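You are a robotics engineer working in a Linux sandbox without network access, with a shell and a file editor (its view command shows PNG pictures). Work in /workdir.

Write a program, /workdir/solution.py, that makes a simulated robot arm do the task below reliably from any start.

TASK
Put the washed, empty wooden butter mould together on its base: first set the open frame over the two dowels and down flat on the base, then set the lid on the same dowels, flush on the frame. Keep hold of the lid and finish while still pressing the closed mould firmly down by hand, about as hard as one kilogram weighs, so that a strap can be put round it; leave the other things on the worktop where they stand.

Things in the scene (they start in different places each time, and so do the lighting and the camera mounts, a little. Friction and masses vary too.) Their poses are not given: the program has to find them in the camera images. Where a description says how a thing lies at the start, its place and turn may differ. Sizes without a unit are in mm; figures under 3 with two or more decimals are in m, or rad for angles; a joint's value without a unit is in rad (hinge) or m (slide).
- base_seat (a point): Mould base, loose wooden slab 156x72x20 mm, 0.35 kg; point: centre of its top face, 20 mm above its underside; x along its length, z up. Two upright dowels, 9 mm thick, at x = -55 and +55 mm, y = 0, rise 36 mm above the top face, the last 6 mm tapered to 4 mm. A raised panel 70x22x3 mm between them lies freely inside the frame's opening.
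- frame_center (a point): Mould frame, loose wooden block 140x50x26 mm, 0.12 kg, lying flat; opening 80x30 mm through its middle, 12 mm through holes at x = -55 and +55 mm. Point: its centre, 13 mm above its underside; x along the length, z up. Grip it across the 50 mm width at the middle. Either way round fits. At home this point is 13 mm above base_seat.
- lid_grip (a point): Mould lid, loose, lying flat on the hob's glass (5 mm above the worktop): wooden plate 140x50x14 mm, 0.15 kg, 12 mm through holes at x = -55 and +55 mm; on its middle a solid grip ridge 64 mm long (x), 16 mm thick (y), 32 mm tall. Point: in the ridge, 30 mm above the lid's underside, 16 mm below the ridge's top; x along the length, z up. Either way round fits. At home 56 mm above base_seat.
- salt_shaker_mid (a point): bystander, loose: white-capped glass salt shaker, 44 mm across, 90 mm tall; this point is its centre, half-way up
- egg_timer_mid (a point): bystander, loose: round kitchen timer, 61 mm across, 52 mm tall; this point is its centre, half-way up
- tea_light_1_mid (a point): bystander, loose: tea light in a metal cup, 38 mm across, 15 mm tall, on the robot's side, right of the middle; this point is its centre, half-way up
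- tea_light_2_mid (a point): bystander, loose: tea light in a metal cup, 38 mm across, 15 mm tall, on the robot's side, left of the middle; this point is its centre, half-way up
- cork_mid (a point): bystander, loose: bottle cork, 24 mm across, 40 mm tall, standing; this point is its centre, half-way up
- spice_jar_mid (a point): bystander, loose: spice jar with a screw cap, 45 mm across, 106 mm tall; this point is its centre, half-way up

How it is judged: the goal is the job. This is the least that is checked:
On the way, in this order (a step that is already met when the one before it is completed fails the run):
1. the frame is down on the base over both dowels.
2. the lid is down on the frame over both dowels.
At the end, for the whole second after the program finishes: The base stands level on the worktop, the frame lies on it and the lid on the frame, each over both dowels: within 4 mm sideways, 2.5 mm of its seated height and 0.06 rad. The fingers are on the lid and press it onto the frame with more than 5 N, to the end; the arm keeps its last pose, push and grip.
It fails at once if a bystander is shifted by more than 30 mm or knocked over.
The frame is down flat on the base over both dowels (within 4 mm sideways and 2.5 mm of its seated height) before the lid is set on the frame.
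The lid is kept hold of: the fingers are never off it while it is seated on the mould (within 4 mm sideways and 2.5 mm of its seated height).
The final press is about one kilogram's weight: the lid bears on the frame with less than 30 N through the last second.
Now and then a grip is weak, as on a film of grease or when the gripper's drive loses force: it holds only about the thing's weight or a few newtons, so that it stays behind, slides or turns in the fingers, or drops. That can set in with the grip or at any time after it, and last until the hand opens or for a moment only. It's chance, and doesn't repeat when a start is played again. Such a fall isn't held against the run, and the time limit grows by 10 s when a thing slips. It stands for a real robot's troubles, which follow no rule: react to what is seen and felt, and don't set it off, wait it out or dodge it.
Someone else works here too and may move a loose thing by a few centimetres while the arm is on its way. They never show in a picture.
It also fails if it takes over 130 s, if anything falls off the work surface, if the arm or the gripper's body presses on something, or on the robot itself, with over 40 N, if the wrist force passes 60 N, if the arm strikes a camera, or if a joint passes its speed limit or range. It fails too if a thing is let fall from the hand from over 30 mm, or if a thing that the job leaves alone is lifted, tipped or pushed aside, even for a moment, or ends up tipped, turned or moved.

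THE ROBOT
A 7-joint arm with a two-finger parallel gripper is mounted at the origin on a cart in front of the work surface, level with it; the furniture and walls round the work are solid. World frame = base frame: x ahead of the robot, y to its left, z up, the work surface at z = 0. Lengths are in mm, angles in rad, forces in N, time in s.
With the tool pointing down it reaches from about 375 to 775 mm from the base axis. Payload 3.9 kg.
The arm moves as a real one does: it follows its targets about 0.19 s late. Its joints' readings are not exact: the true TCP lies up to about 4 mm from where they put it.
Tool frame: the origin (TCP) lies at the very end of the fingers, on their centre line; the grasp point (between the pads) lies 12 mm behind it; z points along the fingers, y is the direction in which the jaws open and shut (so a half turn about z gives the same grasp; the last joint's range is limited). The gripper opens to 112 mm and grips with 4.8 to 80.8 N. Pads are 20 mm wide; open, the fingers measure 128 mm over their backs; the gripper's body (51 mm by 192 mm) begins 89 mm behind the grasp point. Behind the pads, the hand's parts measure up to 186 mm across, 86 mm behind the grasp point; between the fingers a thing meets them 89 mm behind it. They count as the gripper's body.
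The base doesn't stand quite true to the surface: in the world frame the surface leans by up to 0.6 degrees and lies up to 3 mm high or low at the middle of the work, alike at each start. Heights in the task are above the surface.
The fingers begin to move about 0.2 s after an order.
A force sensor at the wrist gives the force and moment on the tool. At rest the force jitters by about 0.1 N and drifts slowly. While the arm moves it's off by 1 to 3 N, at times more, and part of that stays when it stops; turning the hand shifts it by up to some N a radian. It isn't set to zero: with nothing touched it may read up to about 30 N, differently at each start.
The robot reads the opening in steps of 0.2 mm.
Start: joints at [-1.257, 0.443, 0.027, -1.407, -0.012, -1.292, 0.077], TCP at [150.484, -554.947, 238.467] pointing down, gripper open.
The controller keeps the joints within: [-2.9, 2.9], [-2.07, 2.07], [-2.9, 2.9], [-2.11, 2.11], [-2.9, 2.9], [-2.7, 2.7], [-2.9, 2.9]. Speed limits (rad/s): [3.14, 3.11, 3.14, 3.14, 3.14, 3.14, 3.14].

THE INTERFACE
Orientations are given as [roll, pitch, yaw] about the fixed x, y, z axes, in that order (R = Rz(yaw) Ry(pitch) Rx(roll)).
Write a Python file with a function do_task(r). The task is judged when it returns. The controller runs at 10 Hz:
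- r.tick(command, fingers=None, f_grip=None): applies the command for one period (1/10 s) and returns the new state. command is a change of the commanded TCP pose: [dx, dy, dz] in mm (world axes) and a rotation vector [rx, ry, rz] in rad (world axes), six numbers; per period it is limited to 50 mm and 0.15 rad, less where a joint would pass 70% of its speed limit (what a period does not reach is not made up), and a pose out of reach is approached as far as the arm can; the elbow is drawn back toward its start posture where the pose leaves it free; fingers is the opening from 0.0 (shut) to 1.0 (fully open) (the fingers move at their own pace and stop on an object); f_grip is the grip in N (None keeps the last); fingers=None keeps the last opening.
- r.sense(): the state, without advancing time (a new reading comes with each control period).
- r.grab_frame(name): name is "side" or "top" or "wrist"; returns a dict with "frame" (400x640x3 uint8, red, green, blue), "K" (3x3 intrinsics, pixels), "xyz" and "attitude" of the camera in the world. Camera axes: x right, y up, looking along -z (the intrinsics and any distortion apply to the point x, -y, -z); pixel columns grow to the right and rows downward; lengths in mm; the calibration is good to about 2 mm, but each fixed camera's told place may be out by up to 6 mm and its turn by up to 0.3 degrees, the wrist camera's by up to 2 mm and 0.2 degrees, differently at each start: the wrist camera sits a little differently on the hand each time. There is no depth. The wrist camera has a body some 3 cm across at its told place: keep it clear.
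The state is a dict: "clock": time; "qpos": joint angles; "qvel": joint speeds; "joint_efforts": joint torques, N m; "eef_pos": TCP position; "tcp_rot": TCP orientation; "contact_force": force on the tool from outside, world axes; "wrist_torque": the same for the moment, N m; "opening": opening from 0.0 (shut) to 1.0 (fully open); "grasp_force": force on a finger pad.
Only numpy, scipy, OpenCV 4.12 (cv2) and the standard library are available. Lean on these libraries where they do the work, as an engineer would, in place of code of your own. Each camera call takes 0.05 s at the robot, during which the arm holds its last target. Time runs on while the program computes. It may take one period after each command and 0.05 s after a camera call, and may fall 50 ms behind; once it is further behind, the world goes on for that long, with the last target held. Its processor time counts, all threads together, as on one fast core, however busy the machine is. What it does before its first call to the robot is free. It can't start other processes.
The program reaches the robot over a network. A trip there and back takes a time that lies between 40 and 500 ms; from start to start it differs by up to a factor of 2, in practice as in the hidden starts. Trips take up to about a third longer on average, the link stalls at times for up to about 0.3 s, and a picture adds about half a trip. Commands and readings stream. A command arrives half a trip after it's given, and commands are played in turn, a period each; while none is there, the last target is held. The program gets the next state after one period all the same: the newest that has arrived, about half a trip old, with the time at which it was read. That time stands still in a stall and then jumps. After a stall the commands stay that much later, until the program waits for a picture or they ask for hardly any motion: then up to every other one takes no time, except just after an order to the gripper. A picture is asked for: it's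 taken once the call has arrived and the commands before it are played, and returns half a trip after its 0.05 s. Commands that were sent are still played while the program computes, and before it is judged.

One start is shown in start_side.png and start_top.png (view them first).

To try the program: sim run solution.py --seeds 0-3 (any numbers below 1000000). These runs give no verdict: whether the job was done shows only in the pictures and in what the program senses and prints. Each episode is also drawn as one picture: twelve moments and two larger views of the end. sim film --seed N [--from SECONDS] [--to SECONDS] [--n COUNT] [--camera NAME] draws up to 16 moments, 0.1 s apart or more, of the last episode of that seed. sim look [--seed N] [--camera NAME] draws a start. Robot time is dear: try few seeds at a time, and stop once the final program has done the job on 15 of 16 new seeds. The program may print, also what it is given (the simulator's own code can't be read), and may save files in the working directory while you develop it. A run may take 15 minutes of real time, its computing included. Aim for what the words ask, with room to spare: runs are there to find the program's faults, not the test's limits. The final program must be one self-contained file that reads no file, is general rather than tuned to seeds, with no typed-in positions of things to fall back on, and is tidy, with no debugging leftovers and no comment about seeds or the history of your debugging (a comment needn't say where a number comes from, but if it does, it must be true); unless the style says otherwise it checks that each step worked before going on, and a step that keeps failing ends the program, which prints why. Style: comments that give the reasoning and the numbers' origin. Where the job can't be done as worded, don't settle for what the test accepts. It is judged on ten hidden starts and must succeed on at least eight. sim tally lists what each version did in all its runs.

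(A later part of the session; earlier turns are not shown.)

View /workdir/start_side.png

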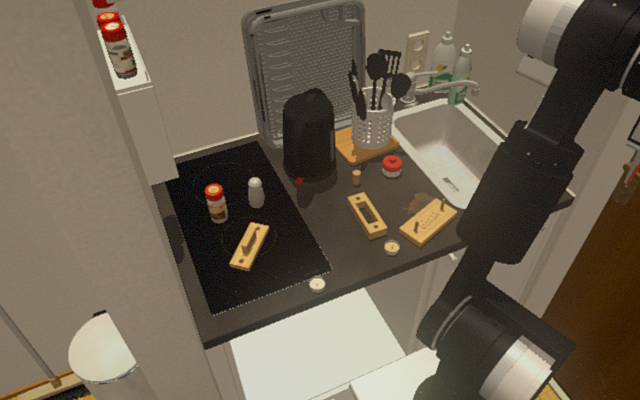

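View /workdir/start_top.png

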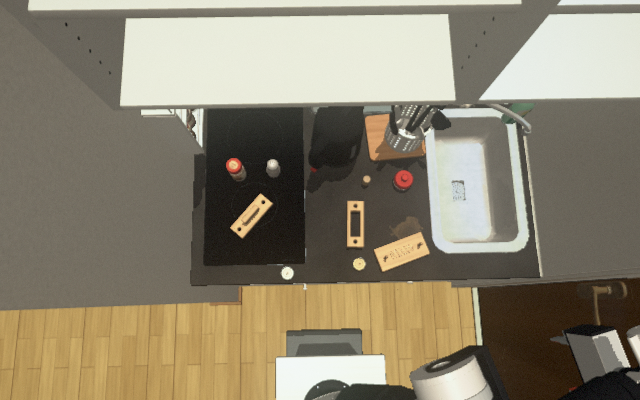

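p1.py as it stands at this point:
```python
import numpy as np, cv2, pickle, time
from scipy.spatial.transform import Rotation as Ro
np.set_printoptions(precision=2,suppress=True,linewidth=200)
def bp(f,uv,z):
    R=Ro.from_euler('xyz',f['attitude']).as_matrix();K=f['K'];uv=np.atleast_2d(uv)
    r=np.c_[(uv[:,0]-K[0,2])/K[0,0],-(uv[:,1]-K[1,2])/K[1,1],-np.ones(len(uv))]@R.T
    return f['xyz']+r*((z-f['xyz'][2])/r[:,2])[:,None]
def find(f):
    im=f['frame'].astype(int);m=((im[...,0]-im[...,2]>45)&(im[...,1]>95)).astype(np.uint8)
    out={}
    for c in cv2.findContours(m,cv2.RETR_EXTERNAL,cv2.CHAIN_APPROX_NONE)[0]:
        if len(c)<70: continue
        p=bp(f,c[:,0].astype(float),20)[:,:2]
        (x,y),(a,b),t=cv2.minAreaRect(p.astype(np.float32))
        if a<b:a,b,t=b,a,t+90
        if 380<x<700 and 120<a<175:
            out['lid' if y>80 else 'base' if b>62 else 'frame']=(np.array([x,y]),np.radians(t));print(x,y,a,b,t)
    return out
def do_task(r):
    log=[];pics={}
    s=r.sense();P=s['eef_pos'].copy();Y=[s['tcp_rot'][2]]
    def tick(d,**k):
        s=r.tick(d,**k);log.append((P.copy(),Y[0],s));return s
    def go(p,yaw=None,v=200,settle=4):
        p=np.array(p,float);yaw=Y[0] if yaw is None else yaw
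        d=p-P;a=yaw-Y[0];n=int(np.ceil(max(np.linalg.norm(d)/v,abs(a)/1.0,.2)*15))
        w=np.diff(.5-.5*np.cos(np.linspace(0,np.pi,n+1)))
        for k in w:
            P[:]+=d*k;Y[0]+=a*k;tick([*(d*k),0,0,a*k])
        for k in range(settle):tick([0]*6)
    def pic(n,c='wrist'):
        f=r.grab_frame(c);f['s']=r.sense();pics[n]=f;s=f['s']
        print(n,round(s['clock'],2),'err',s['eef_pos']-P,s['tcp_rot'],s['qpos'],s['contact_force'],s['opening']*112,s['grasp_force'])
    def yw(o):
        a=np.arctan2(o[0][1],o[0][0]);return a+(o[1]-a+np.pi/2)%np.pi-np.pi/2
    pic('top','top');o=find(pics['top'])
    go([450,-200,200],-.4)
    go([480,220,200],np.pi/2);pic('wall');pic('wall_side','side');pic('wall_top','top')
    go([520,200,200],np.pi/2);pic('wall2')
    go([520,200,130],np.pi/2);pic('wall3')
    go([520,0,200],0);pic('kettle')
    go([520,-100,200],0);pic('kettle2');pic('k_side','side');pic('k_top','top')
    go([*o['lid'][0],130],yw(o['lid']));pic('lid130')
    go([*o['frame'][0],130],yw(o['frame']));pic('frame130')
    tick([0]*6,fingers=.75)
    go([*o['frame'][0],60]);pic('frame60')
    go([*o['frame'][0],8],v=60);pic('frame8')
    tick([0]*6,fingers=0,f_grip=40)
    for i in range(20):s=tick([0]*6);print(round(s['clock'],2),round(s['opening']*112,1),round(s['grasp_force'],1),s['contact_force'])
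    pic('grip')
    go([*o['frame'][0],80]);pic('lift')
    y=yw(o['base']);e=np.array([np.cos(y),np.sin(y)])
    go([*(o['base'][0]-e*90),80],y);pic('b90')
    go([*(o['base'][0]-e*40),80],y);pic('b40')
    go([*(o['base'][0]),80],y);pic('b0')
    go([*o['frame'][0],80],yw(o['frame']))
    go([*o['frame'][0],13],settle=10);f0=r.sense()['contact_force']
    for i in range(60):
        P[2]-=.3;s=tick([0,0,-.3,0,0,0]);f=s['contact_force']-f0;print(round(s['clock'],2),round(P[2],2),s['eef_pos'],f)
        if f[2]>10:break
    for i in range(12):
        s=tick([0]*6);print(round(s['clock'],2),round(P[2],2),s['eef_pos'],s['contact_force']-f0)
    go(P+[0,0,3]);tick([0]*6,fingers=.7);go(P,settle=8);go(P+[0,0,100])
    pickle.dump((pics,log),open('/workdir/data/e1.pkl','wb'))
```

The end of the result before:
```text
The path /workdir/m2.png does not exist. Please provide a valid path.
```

```bash
cd /workdir; sim film --seed 10 --from 19 --to 24 --n 4 --camera side;  sim film --seed 10 --from 19 --to 24 --n 4 --camera top; sim film --seed 10 --from 8.5 --to 24 --n 9 --camera wrist
```

View /workdir/pics/film_3_10.png

```text
picture: /workdir/pics/part_0_10.png
picture: /workdir/pics/part_1_10.png
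picture: /workdir/pics/part_2_10.png
```

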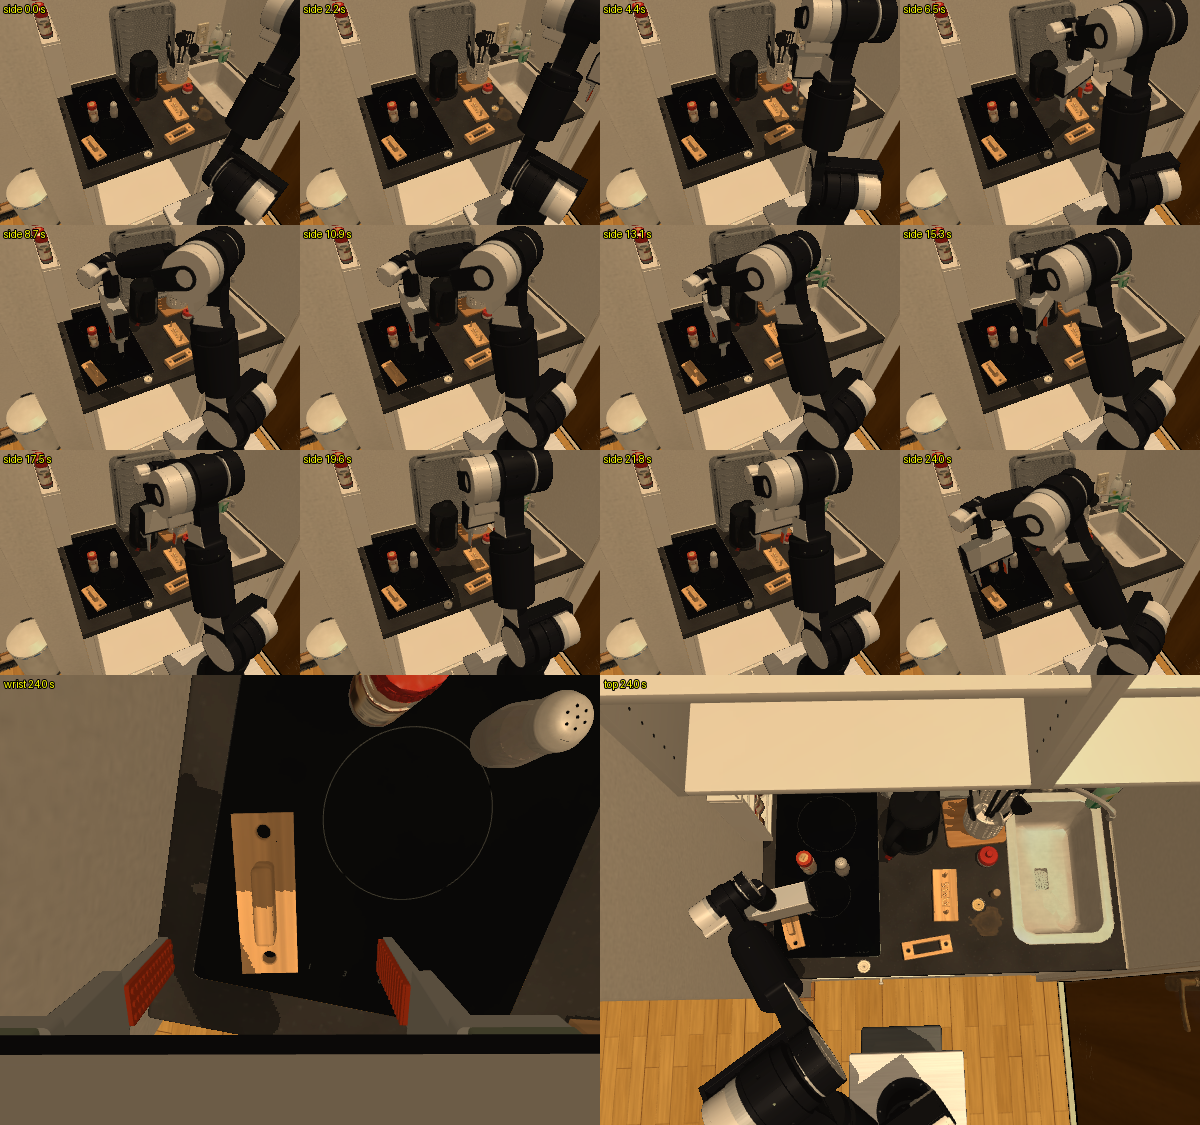

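```bash
cd /workdir; python3 - <<'E'
s=open('p1.py').read()
s=s.replace("Y=[s['tcp_rot'][2]]","Y=[s['tcp_rot'][2]];L=np.zeros(3)")
a=s.index("    def go(");b=s.index("    def pic(")
s=s[:a]+'''    def rot(y,l): return Ro.from_rotvec(l)*Ro.from_euler('xyz',[np.pi,0,y])
    def go(p,yaw=None,v=250,settle=4,lean=(0,0,0)):
        p=np.array(p,float);yaw=Y[0] if yaw is None else yaw
        d=p-P;a=yaw-Y[0];dl=np.array(lean)-L;n=int(np.ceil(max(np.linalg.norm(d)/v,abs(a)/1.0,np.linalg.norm(dl)/.4,.2)*15))
        w=np.diff(.5-.5*np.cos(np.linspace(0,np.pi,n+1)))
        for k in w:
            R0=rot(Y[0],L);P[:]+=d*k;Y[0]+=a*k;L[:]+=dl*k;tick([*(d*k),*(rot(Y[0],L)*R0.inv()).as_rotvec()])
        for k in range(settle):tick([0]*6)
'''+s[b:]
s=s.replace("pics[n]=f;","pics[n]=f;pickle.dump(f,open(f'/workdir/data/e1_{n}.pkl','wb'));")
a=s.index("    go([480,220,200]");b=s.index("    go([*o['frame'][0],130]")
s=s[:a]+'''    go([520,0,300],np.pi/2,lean=(0,-.3,0))
    go([540,0,520],np.pi/2,lean=(0,-.95,0));pic('cab');
    go([540,0,450],np.pi/2,lean=(0,-.95,0));pic('cab2');
    go([500,0,250],np.pi/2,lean=(0,-.2,0))
    go([500,230,150],np.pi/2);pic('wall');pic('wall_side','side');pic('wall_top','top')
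    go([540,-60,150],0);pic('kettle');pic('k_side','side');pic('k_top','top')
    go([500,240,150],yw(o['lid']),lean=(.2,0,0))
    go([o['lid'][0][0],300,110],yw(o['lid']),lean=(.2,0,0));pic('lid130');pic('l_top','top')
    go([500,200,150],yw(o['lid']),lean=(.1,0,0))
'''+s[b:]
open('p1.py','w').write(s)
E
sim run p1.py --seeds 10; cat > mont.py <<'E'
import pickle,cv2,numpy as np,glob,os,sys
fs=sorted(glob.glob(sys.argv[1]),key=os.path.getmtime)
ims=[cv2.putText(pickle.load(open(k,'rb'))['frame'][...,::-1].copy(),os.path.basename(k)[:-4],(5,390),0,.8,(0,255,0),2) for k in fs]
for j in range(0,len(ims),9):
    g=ims[j:j+9]
    while len(g)%3: g.append(ims[0]*0)
    cv2.imwrite(f'm{j//9}.png',np.vstack([np.hstack(g[i:i+3]) for i in range(0,len(g),3)]))
print(len(ims))
E
python3 mont.py 'data/e1_*'
```

```text
seed 10: ran (62.03 s)
  peaks (forces smoothed over 0.04 s; joint_speed as a share of its limit): {'wrist_N': 44.83, 'joint_speed': 0.29}
  printed:
    top 0.5 err [-0.01 -0.02  0.05] [-3.14  0.   -1.31] [-1.26  0.44  0.03 -1.41 -0.01 -1.29  0.08] [ 2.41 11.6   6.81] 112.00099910793934 0.0
    439.4305419921875 -65.33916473388672 143.17391967773438 54.096797943115234 98.42954540252686
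    515.5029907226562 324.4489440917969 141.6159210205078 51.79390335083008 14.049750328063965
    590.7269897460938 -124.59688568115234 157.37400817871094 73.23463439941406 179.27914428710938
    cab 10.73 err [ 0.04 -0.34  0.58] [ 2.19 -0.    1.57] [ 0.08 -0.3   0.05 -1.89 -0.16 -0.62 -1.36] [ 3.58 11.22  7.34] 112.00099910793934 0.0
    cab2 12.37 err [ 0.01 -0.31  0.95] [ 2.19 -0.    1.57] [ 0.04 -0.29  0.08 -2.07 -0.2  -0.43 -1.31] [ 4.09 10.83  7.66] 112.00099910793934 0.0
    wall 18.41 err [-0.04 -0.07  0.74] [ 3.14 -0.    1.57] [ 0.45  0.46  0.07 -1.63 -0.03 -1.06 -1.04] [ 3.7  11.23  6.8 ] 112.00099910793934 0.0
    wall_side 19.14 err [ 0.01 -0.36  0.66] [-3.14  0.    1.57] [ 0.45  0.46  0.07 -1.63 -0.03 -1.06 -1.04] [ 3.45 10.98  6.7 ] 112.00099910793934 0.0
    wall_top 19.86 err [ 0.01 -0.38  0.63] [-3.14  0.    1.57] [ 0.45  0.46  0.07 -1.63 -0.03 -1.06 -1.04] [ 3.5  11.03  6.75] 112.00099910793934 0.0
    kettle 23.39 err [ 0.66 -0.33 -0.01] [-3.14  0.   -0.  ] [ 0.11  0.51 -0.22 -1.58  0.12 -1.06 -0.14] [ 2.09 10.58  6.67] 112.00099910793934 0.0
    k_side 24.12 err [-0.44 -0.29  0.66] [-3.14  0.   -0.  ] [ 0.11  0.51 -0.22 -1.58  0.12 -1.06 -0.14] [ 2.64 10.65  6.48] 112.00099910793934 0.0
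    k_top 24.86 err [ 0.02 -0.35  0.66] [-3.14  0.   -0.  ] [ 0.11  0.51 -0.22 -1.58  0.12 -1.06 -0.14] [ 2.73 10.62  6.8 ] 112.00099910793934 0.0
    lid130 28.78 err [ 0.05 -0.18  1.13] [-2.95 -0.05  0.24] [ 0.45  0.54  0.06 -1.61  0.19 -0.91  0.14] [ 2.72 10.98  6.48] 112.00099910793934 0.0
    l_top 29.52 err [-0.13 -0.22  0.39] [-2.95 -0.05  0.24] [ 0.45  0.54  0.06 -1.61  0.19 -0.91  0.14] [ 2.71 10.63  6.59] 112.00099910793934 0.0
    frame130 34.42 err [-0.69 -0.56 -1.15] [ 3.14  0.   -1.42] [ 0.22  0.39 -0.36 -1.86  0.17 -0.92  1.21] [ 2.19 11.34  6.9 ] 112.00099910793934 0.0
    frame60 36.16 err [ 0.2  -0.43  0.99] [-3.14 -0.   -1.42] [ 0.16  0.49 -0.29 -1.94  0.2  -0.74  1.18] [ 2.22 11.53  7.17] 84.05994647636038 0.0
    frame8 38.59 err [ 0.05 -0.38  0.7 ] [-3.14 -0.   -1.42] [ 0.13  0.58 -0.25 -1.97  0.24 -0.62  1.15] [ 1.95 11.71  6.58] 84.05994647636038 0.0
    38.79 84.1 0.0 [ 1.9  11.64  6.48]
    38.89 84.1 0.0 [ 1.93 11.58  6.58]
    38.98 84.1 0.0 [ 2.03 11.73  6.51]
    39.09 84.1 0.0 [ 1.94 11.51  6.49]
    39.19 84.1 0.0 [ 1.93 11.53  6.51]
    39.29 81.2 0.0 [ 2.02 11.49  6.45]
    39.39 70.6 0.0 [ 1.88 11.64  6.61]
    39.49 58.2 0.0 [ 1.93 11.66  6.47]
    39.59 49.7 39.9 [ 2.01 11.34  7.03]
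    39.69 49.7 39.9 [ 2.11 11.6   6.41]
    39.79 49.7 39.9 [ 1.98 11.57  6.66]
    39.89 49.7 39.9 [ 1.91 11.48  6.55]
    39.99 49.7 39.9 [ 1.93 11.6   6.53]
    40.09 49.7 39.9 [ 1.89 11.6   6.53]
    40.19 49.7 39.9 [ 2.   11.59  6.5 ]
    40.29 49.7 39.9 [ 2.03 11.39  6.6 ]
    40.39 49.7 39.9 [ 2.09 11.31  6.68]
    40.49 49.7 39.9 [ 2.17 11.64  6.67]
    40.59 49.7 39.9 [ 1.96 11.56  6.67]
    40.69 49.7 39.9 [ 2.   11.72  6.63]
    grip 41.42 err [ 0.1  -0.38  0.67] [-3.14 -0.   -1.42] [ 0.13  0.58 -0.25 -1.97  0.24 -0.62  1.15] [ 1.9  11.59  6.76] 49.725602140945576 39.937185645103455
    lift 43.06 err [-0.43 -0.99  0.39] [ 3.14 -0.   -1.43] [ 0.16  0.45 -0.29 -1.92  0.18 -0.79  1.2 ] [ 2.03 11.64  5.83] 49.725602140945576 39.934592843055725
    b90 46.4 err [-0.12 -1.46  0.68] [ 3.14  0.   -0.01] [-0.21  0.49  0.05 -1.8  -0.03 -0.85 -0.13] [ 2.81 10.52  5.95] 49.725602140945576 39.93388116359711
    b40 47.93 err [0.48 0.94 0.73] [-3.14 -0.   -0.01] [-0.19  0.57  0.05 -1.65 -0.04 -0.92 -0.11] [ 2.13 10.71  5.82] 49.725602140945576 39.93473947048187
    b0 49.37 err [ 0.08 -0.13  0.85] [ 3.14 -0.   -0.01] [-0.18  0.64  0.06 -1.53 -0.04 -0.98 -0.1 ] [ 2.54 10.5   5.81] 49.725602140945576 39.93467152118683
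    53.56 12.7 [439.68 -65.73  14.07] [-0.11 -0.2   0.02]
    53.67 12.4 [439.57 -65.74  13.86] [-0.28 -0.25 -0.22]
    53.77 12.1 [439.52 -65.73  13.76] [-0.06 -0.23 -0.14]
    53.87 11.8 [439.47 -65.73  13.7 ] [-0.12 -0.16 -0.24]
    53.97 11.5 [439.5  -65.7   13.67] [-0.26 -0.09 -0.31]
    54.07 11.2 [439.43 -65.7   13.62] [-0.28 -0.21 -0.2 ]
    54.17 10.9 [439.33 -65.66  13.44] [-0.12  0.01 -0.44]
    54.27 10.6 [439.52 -65.73  13.17] [ 0.15  0.05 -0.24]
    54.37 10.3 [439.44 -65.72  12.86] [-0.15 -0.07 -0.34]
    54.47 10.0 [439.47 -65.71  12.59] [-0.06 -0.44 -0.34]
    54.57 9.7 [439.44 -65.72  12.28] [-0.39 -0.24 -0.28]
    54.67 9.4 [439.44 -65.72  11.97] [-0.32 -0.19 -0.07]
    54.77 9.1 [439.48 -65.69  11.7 ] [-0.11 -0.32 -0.24]
    54.87 8.8 [439.45 -65.69  11.38] [-0.24 -0.07 -0.3 ]
    54.97 8.5 [439.47 -65.71  11.09] [-0.11 -0.06  0.08]
    55.07 8.2 [439.48 -65.7   10.8 ] [-0.06 -0.29 -0.2 ]
    55.17 7.9 [439.48 -65.7   10.5 ] [-0.04 -0.48 -0.21]
    55.27 7.6 [439.46 -65.71  10.18] [ 0.03 -0.41  0.17]
    55.37 7.3 [439.46 -65.7    9.89] [-0.01 -0.46  0.12]
    55.47 7.0 [439.45 -65.67   9.57] [-0.   -0.46 -0.23]
    55.57 6.7 [439.44 -65.71   9.29] [ 0.12 -0.43 -0.23]
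    55.66 6.4 [439.46 -65.69   9.02] [-0.03 -0.49 -0.25]
    55.77 6.1 [439.47 -65.69   8.7 ] [-0.35 -0.57 -0.17]
    55.87 5.8 [439.44 -65.7    8.65] [-1.23  0.5   6.73]
    55.97 5.5 [439.43 -65.7    8.63] [-1.33  0.75  7.52]
    56.07 5.2 [439.54 -65.79   8.64] [-1.76  1.11  9.18]
    56.17 4.9 [439.55 -65.78   8.6 ] [-2.97  2.28 20.98]
    56.26 4.9 [439.55 -65.76   8.6 ] [-3.2   1.96 20.82]
    56.37 4.9 [439.54 -65.77   8.59] [-4.16  1.69 22.2 ]
    56.46 4.9 [439.55 -65.77   8.56] [-5.18  3.08 33.75]
    56.57 4.9 [439.56 -65.76   8.54] [-5.13  2.59 33.78]
    56.67 4.9 [439.55 -65.74   8.53] [-6.3   3.23 40.31]
    56.77 4.9 [439.54 -65.78   8.53] [-7.19  4.18 43.9 ]
    56.87 4.9 [439.57 -65.77   8.54] [-7.32  4.28 44.73]
    56.97 4.9 [439.57 -65.76   8.53] [-7.24  4.3  44.87]
    57.07 4.9 [439.55 -65.77   8.52] [-7.41  4.5  44.85]
    57.17 4.9 [439.56 -65.76   8.52] [-7.19  4.31 44.9 ]
    57.27 4.9 [439.54 -65.76   8.53] [-7.33  4.32 45.14]
    57.37 4.9 [439.55 -65.78   8.52] [-7.17  4.47 45.07]
seed 10 drawn, picture: /workdir/pics/film_4_10.png
1 run
19
```

View /workdir/m0.png

View /workdir/m1.png

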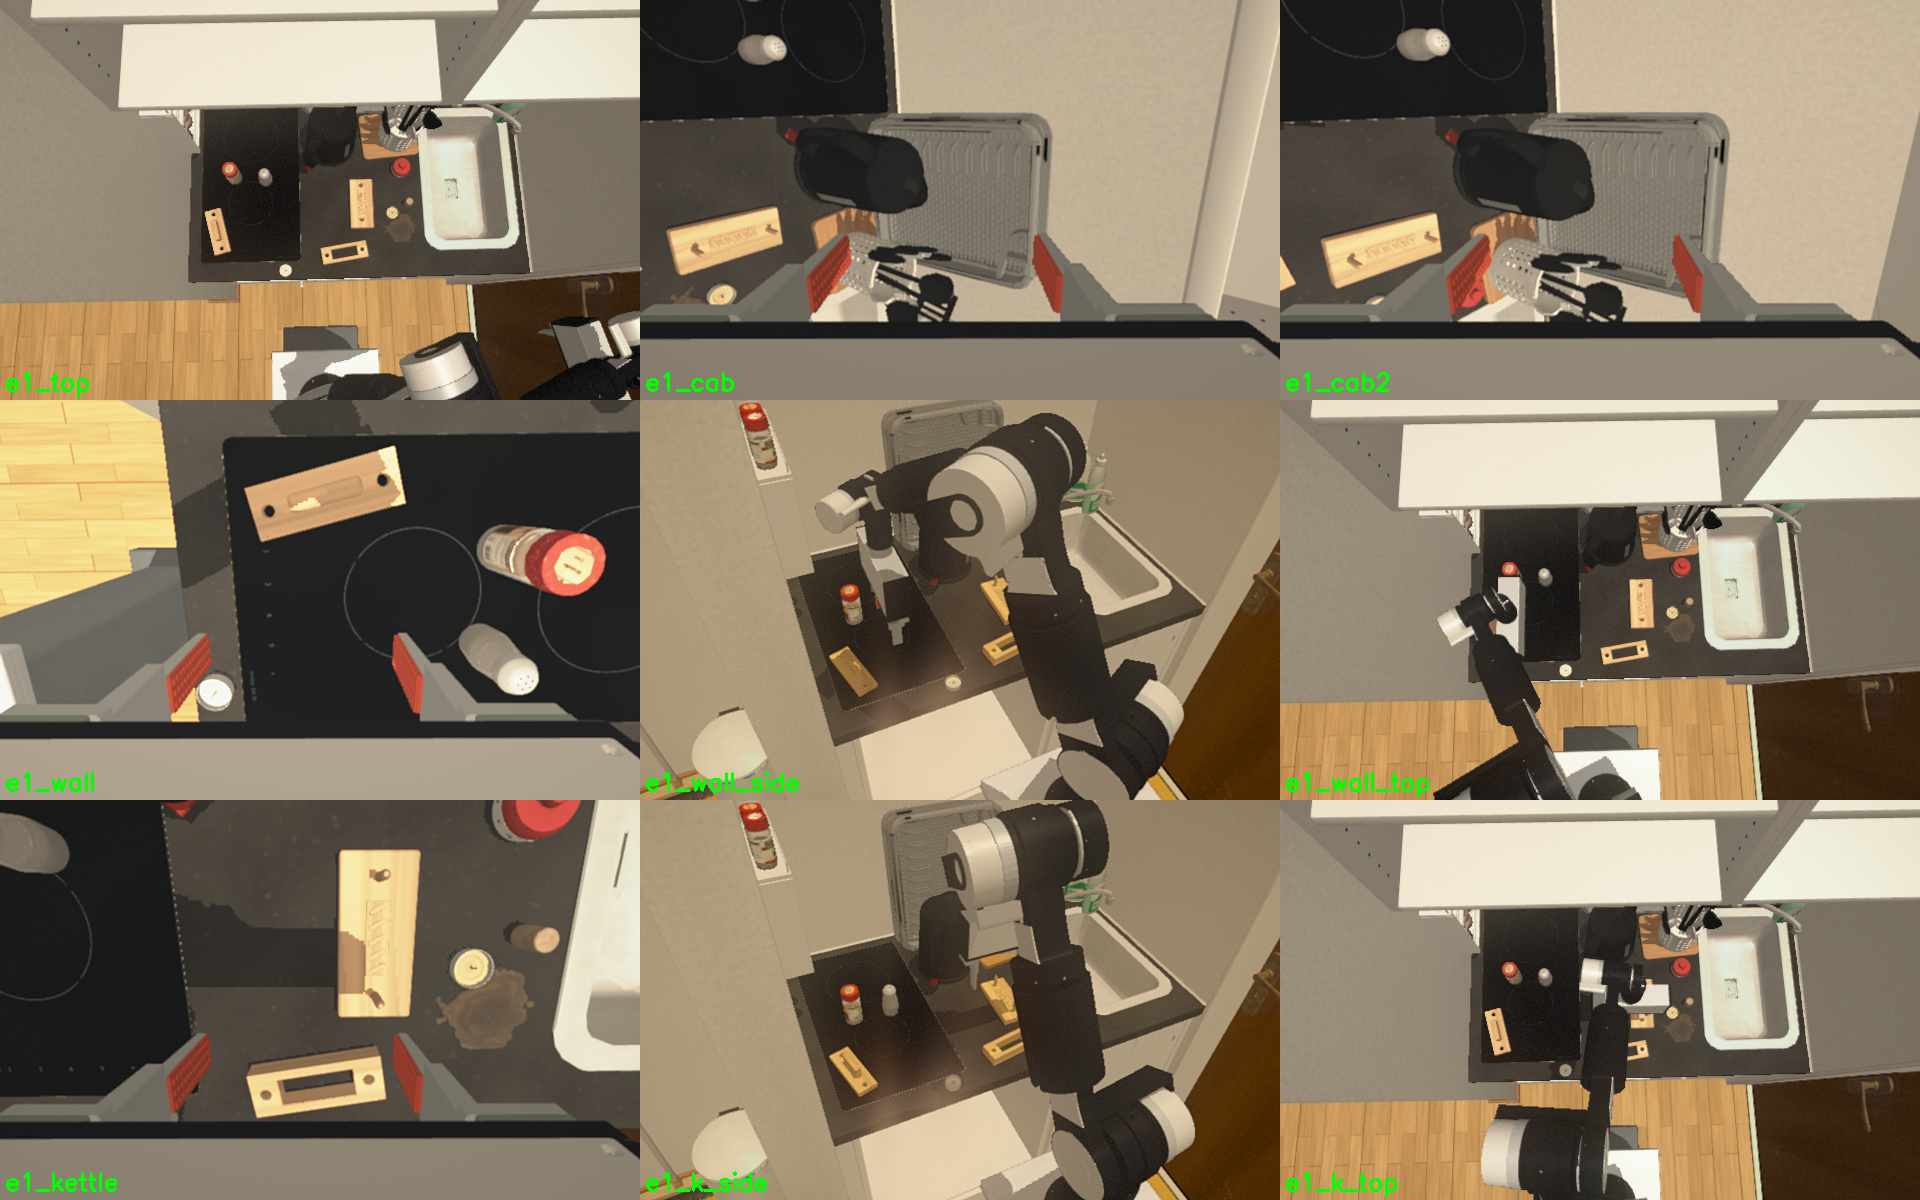

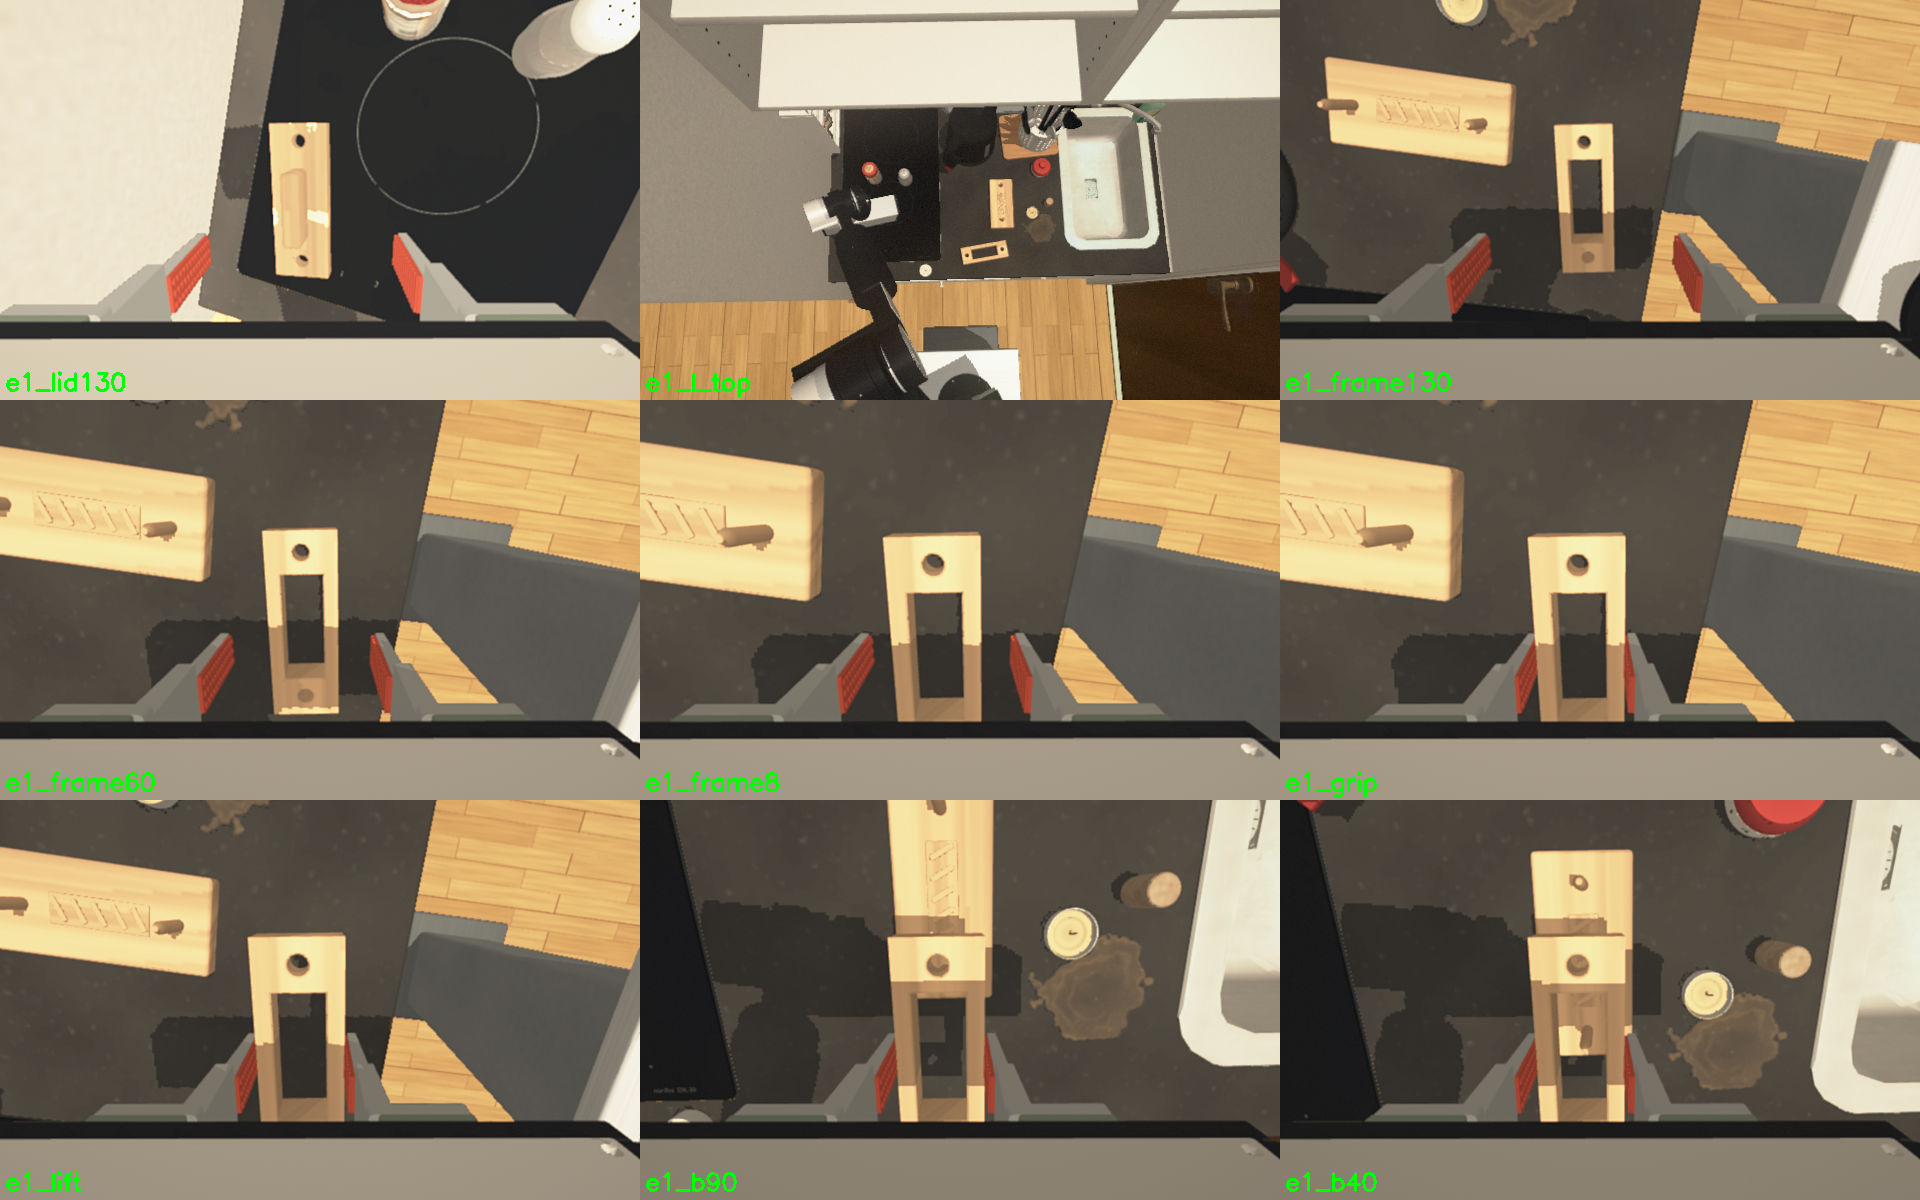

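```bash
cd /workdir; cat > g.py <<'E'
import pickle,glob,cv2,numpy as np
from scipy.spatial.transform import Rotation as Ro
np.set_printoptions(precision=1,suppress=True,linewidth=200)
L=lambda n:pickle.load(open(f'data/e1_{n}.pkl','rb'))
def ray(f,u,v):
    R=Ro.from_euler('xyz',f['attitude']).as_matrix();K=f['K']
    r=R@np.array([(u-K[0,2])/K[0,0],-(v-K[1,2])/K[1,1],-1]);return r/np.linalg.norm(r)
def bp(f,u,v,z,ax=2):
    r=ray(f,u,v);return f['xyz']+r*(z-f['xyz'][ax])/r[ax]
def tri(*obs):
    A=np.zeros((3,3));b=np.zeros(3)
    for f,u,v in obs:
        p=ray(f,u,v);M=np.eye(3)-np.outer(p,p);A+=M;b+=M@f['xyz']
    return np.linalg.solve(A,b)
if __name__=='__main__':
  c=L('cab');print(c['xyz'])
  for u,v in[(1238-640,0),(1185-640,310),(1217-640,310),(1278-640,10)]:
    print([bp(c,u,v,x,0) for x in (660,700,960)])
  print([bp(L('top'),300,105,z) for z in (550,600,650)])
  print('back wall',bp(c,892-640,100,0))
  print('wall',bp(L('lid130'),243,5,0),bp(L('lid130'),200,303,0))
  print('housing',tri((L('wall_top'),1446-1280,628-400),(L('wall_side'),828-640,517-400)))
  print('housing top corners',bp(L('wall_top'),1437-1280,618-400,560),bp(L('wall_top'),1451-1280,644-400,560))
  print('wrist top',tri((L('wall_top'),1495-1280,603-400),(L('wall_side'),875-640,485-400)))
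  print('k', bp(L('k_top'),1630-1280,962-800,560),bp(L('k_top'),1590-1280,959-800,560),bp(L('k_top'),1581-1280,975-800,560))
  p,l=pickle.load(open('data/e1.pkl','rb'))
  # kinematic fit
  from scipy.optimize import least_squares
  Q=np.array([s['qpos'] for _,_,s in l])[::4];X=np.array([s['eef_pos'] for _,_,s in l])[::4];RR=Ro.from_euler('xyz',[s['tcp_rot'] for _,_,s in l][::4])
  import itertools
  def chain(sg):
    R=Ro.identity(len(Q));Rs=[]
    for i,a in enumerate('zyzyzyz'): R=R*Ro.from_euler(a,sg[i]*Q[:,i:i+1]);Rs.append(R)
    return Rs
  best=min(((np.abs(chain(sg)[-1].as_matrix()[:,:,2]-RR.as_matrix()[:,:,2]).mean(),sg) for sg in itertools.product([1,-1],repeat=7)))
  print(best);Rs=chain(best[1])
  A=np.concatenate([np.tile(np.eye(3)[:,2:],(len(Q),1,1))]+[Rs[i].as_matrix()[:,:,[0,2]] for i in (1,2,3,5)],2).reshape(-1,9)
  x=np.linalg.lstsq(A,X.ravel(),rcond=None)[0];print(x,np.abs(A@x-X.ravel()).max())
  cv2.imwrite('m.png',np.hstack([cv2.resize((255*(L(k)['frame'][:330,140:640,::-1]/255)**.6).astype(np.uint8),None,fx=2,fy=2) for k in('cab','cab2')]))
E
python3 g.py
```

View /workdir/m.png

```text
[392.2  83.1 640.1]
[array([660. , 142.5, 642.2]), array([700. , 151.3, 642.5]), array([960. , 208.9, 644.5])]
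[array([660. , -59.4, 646.8]), array([700. , -80.6, 647.8]), array([ 960. , -218.9,  654.2])]
[array([660. , -52.4, 664.5]), array([700. , -72.7, 668.1]), array([ 960. , -204.3,  691.8])]
[array([660. , 134.6, 660.9]), array([700. , 142.3, 663.9]), array([960. , 192.3, 684.1])]
[array([682.6,  48.4, 550. ]), array([659.8,  47.3, 600. ]), array([636.9,  46.2, 650. ])]
back wall [984.8  98.7   0. ]
wall [663.5 421.    0. ] [366.1 413.4   0. ]
housing [450.2 327.6 493.8]
housing top corners [457.6 321.1 560. ] [407.8 293.  560. ]
wrist top [497.6 228.8 504.3]
k [557.6 -46.  560. ] [565.7  31.2 560. ] [534.1  49.3 560. ]
(np.float64(1.921411142329176e-16), (1, 1, 1, -1, 1, -1, -1))
[327.7 -24.6 201.8  11.6 201.8  45.8 403.9 -43.5 304.6] 52.537444001892936
```

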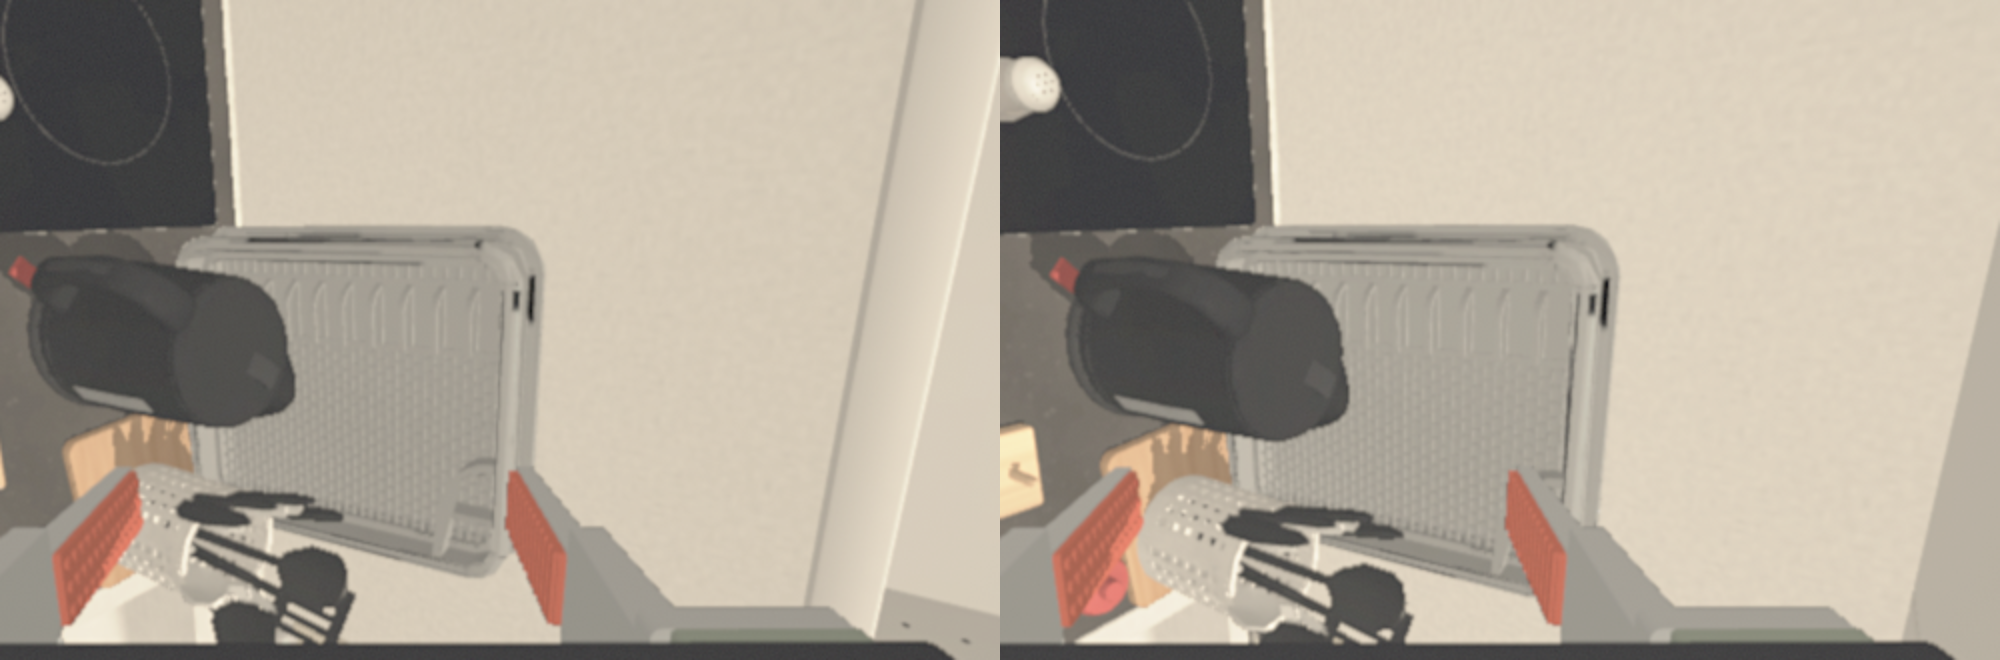

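```bash
cd /workdir; cat > g2.py <<'E'
from g import *
np.set_printoptions(precision=2)
p,l=pickle.load(open('data/e1.pkl','rb'))
for P,Y,s in l:
    if 51.0<s['clock']<53.7: print(round(s['clock'],2),P,s['eef_pos']-P,s['contact_force'])
f=L('lift')['frame'].astype(int)
print(f[170,244:258].T); print(f[128:142,270].T);print(f[186:198,300].T)
f=L('b40')['frame'].astype(int);print(f[90,245:258].T,f[44:58,270].T,sep='\n')
cv2.imwrite('m.png',np.hstack([cv2.resize(L(k)['frame'][20:330,220:380,::-1],None,fx=4,fy=4,interpolation=cv2.INTER_NEAREST) for k in('b0','b40','lid130')]))
E
python3 g2.py
```

View /workdir/m.png

```text
51.07 [457.91 -72.58  80.  ] [ 61.68 -24.37  -2.19] [ 2.19 10.86  6.75]
51.17 [451.44 -70.04  80.  ] [ 57.49 -22.75  -2.08] [ 2.47 10.36  5.52]
51.27 [446.27 -68.02  80.  ] [ 52.11 -20.65  -1.98] [ 2.25 10.85  5.95]
51.37 [442.49 -66.54  80.  ] [ 45.69 -18.18  -1.84] [ 1.5  10.17  6.27]
51.47 [440.2  -65.64  80.  ] [ 38.3  -15.29  -1.74] [ 2.89 10.94  5.43]
51.57 [439.43 -65.34  80.  ] [ 30.12 -12.08  -1.64] [ 1.8  10.18  5.08]
51.67 [439.43 -65.34  80.  ] [22.12 -8.96 -1.52] [ 2.38 11.31  5.8 ]
51.77 [439.43 -65.34  80.  ] [15.14 -6.22 -1.47] [ 1.76 10.74  5.71]
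51.87 [439.43 -65.34  80.  ] [ 9.41 -4.01 -1.4 ] [ 1.76 11.62  5.97]
51.97 [439.43 -65.34  80.  ] [ 4.96 -2.3  -1.34] [ 1.86 11.11  5.56]
52.07 [439.43 -65.34  73.6 ] [ 2.1  -1.09  5.18] [ 2.37 11.46  4.97]
52.17 [439.43 -65.34  56.85] [ 0.64 -0.56 22.45] [ 2.48 11.84  5.86]
52.27 [439.43 -65.34  36.15] [ 0.2  -0.45 43.8 ] [ 2.68 11.21  5.66]
52.37 [439.43 -65.34  19.4 ] [ 0.05 -0.39 61.05] [ 2.47 11.49  5.8 ]
52.47 [439.43 -65.34  13.  ] [-0.1  -0.38 67.76] [ 2.46 11.26  5.39]
52.57 [439.43 -65.34  13.  ] [ 0.18 -0.19 67.4 ] [ 2.44 11.43  5.67]
52.67 [439.43 -65.34  13.  ] [ 1.94  0.32 64.56] [ 3.17 12.77  6.97]
52.77 [439.43 -65.34  13.  ] [ 2.79  0.04 53.04] [ 2.03 12.99  5.88]
52.87 [439.43 -65.34  13.  ] [ 2.41  0.04 35.82] [ 2.07 10.63  5.93]
52.97 [439.43 -65.34  13.  ] [ 1.63  0.02 19.58] [ 3.01 10.61  4.7 ]
53.07 [439.43 -65.34  13.  ] [ 0.88 -0.04  9.02] [ 1.75 11.63  4.57]
53.17 [439.43 -65.34  13.  ] [ 0.56 -0.24  4.21] [ 2.26 11.91  5.33]
53.27 [439.43 -65.34  13.  ] [ 0.58 -0.43  2.49] [ 2.52 11.73  6.02]
53.37 [439.43 -65.34  13.  ] [ 0.54 -0.41  1.79] [ 2.26 11.42  5.68]
53.46 [439.43 -65.34  13.  ] [ 0.44 -0.41  1.38] [ 2.22 11.97  5.85]
53.56 [439.43 -65.34  12.7 ] [ 0.25 -0.39  1.37] [ 2.1  11.77  5.87]
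53.67 [439.43 -65.34  12.4 ] [ 0.14 -0.4   1.46] [ 1.93 11.71  5.63]
[[ 75  75  75  73  67 133 238 249 246 245 244 244 244 244]
 [ 68  68  68  67  62 104 184 218 219 217 216 216 216 215]
 [ 61  61  61  61  58  79 129 151 153 152 152 151 150 149]]
[[ 80  80  80  77  90 129 152 153 180 238 246 244 243 243]
 [ 73  74  74  71  79 104 119 119 136 189 212 214 212 212]
 [ 63  64  63  62  66  77  85  84  95 131 147 148 147 146]]
[[247 247 247 247 247 250 243 161  86  72  77  76]
 [235 235 235 236 237 232 196 124  75  67  70  69]
 [172 172 172 174 173 164 135  90  63  59  62  61]]
[[ 78  78  79  80  80  78  73 117 211 244 247 247 246]
 [ 73  72  73  73  73  71  67  94 159 200 223 230 231]
 [ 63  62  63  64  63  63  60  73 111 138 156 165 166]]
[[ 75  75  75  75  72  69 125 226 247 247 246 246 246 246]
 [ 69  69  69  69  66  64  99 169 209 222 228 231 231 232]
 [ 60  60  60  60  58  56  74 117 143 155 163 167 168 168]]
```

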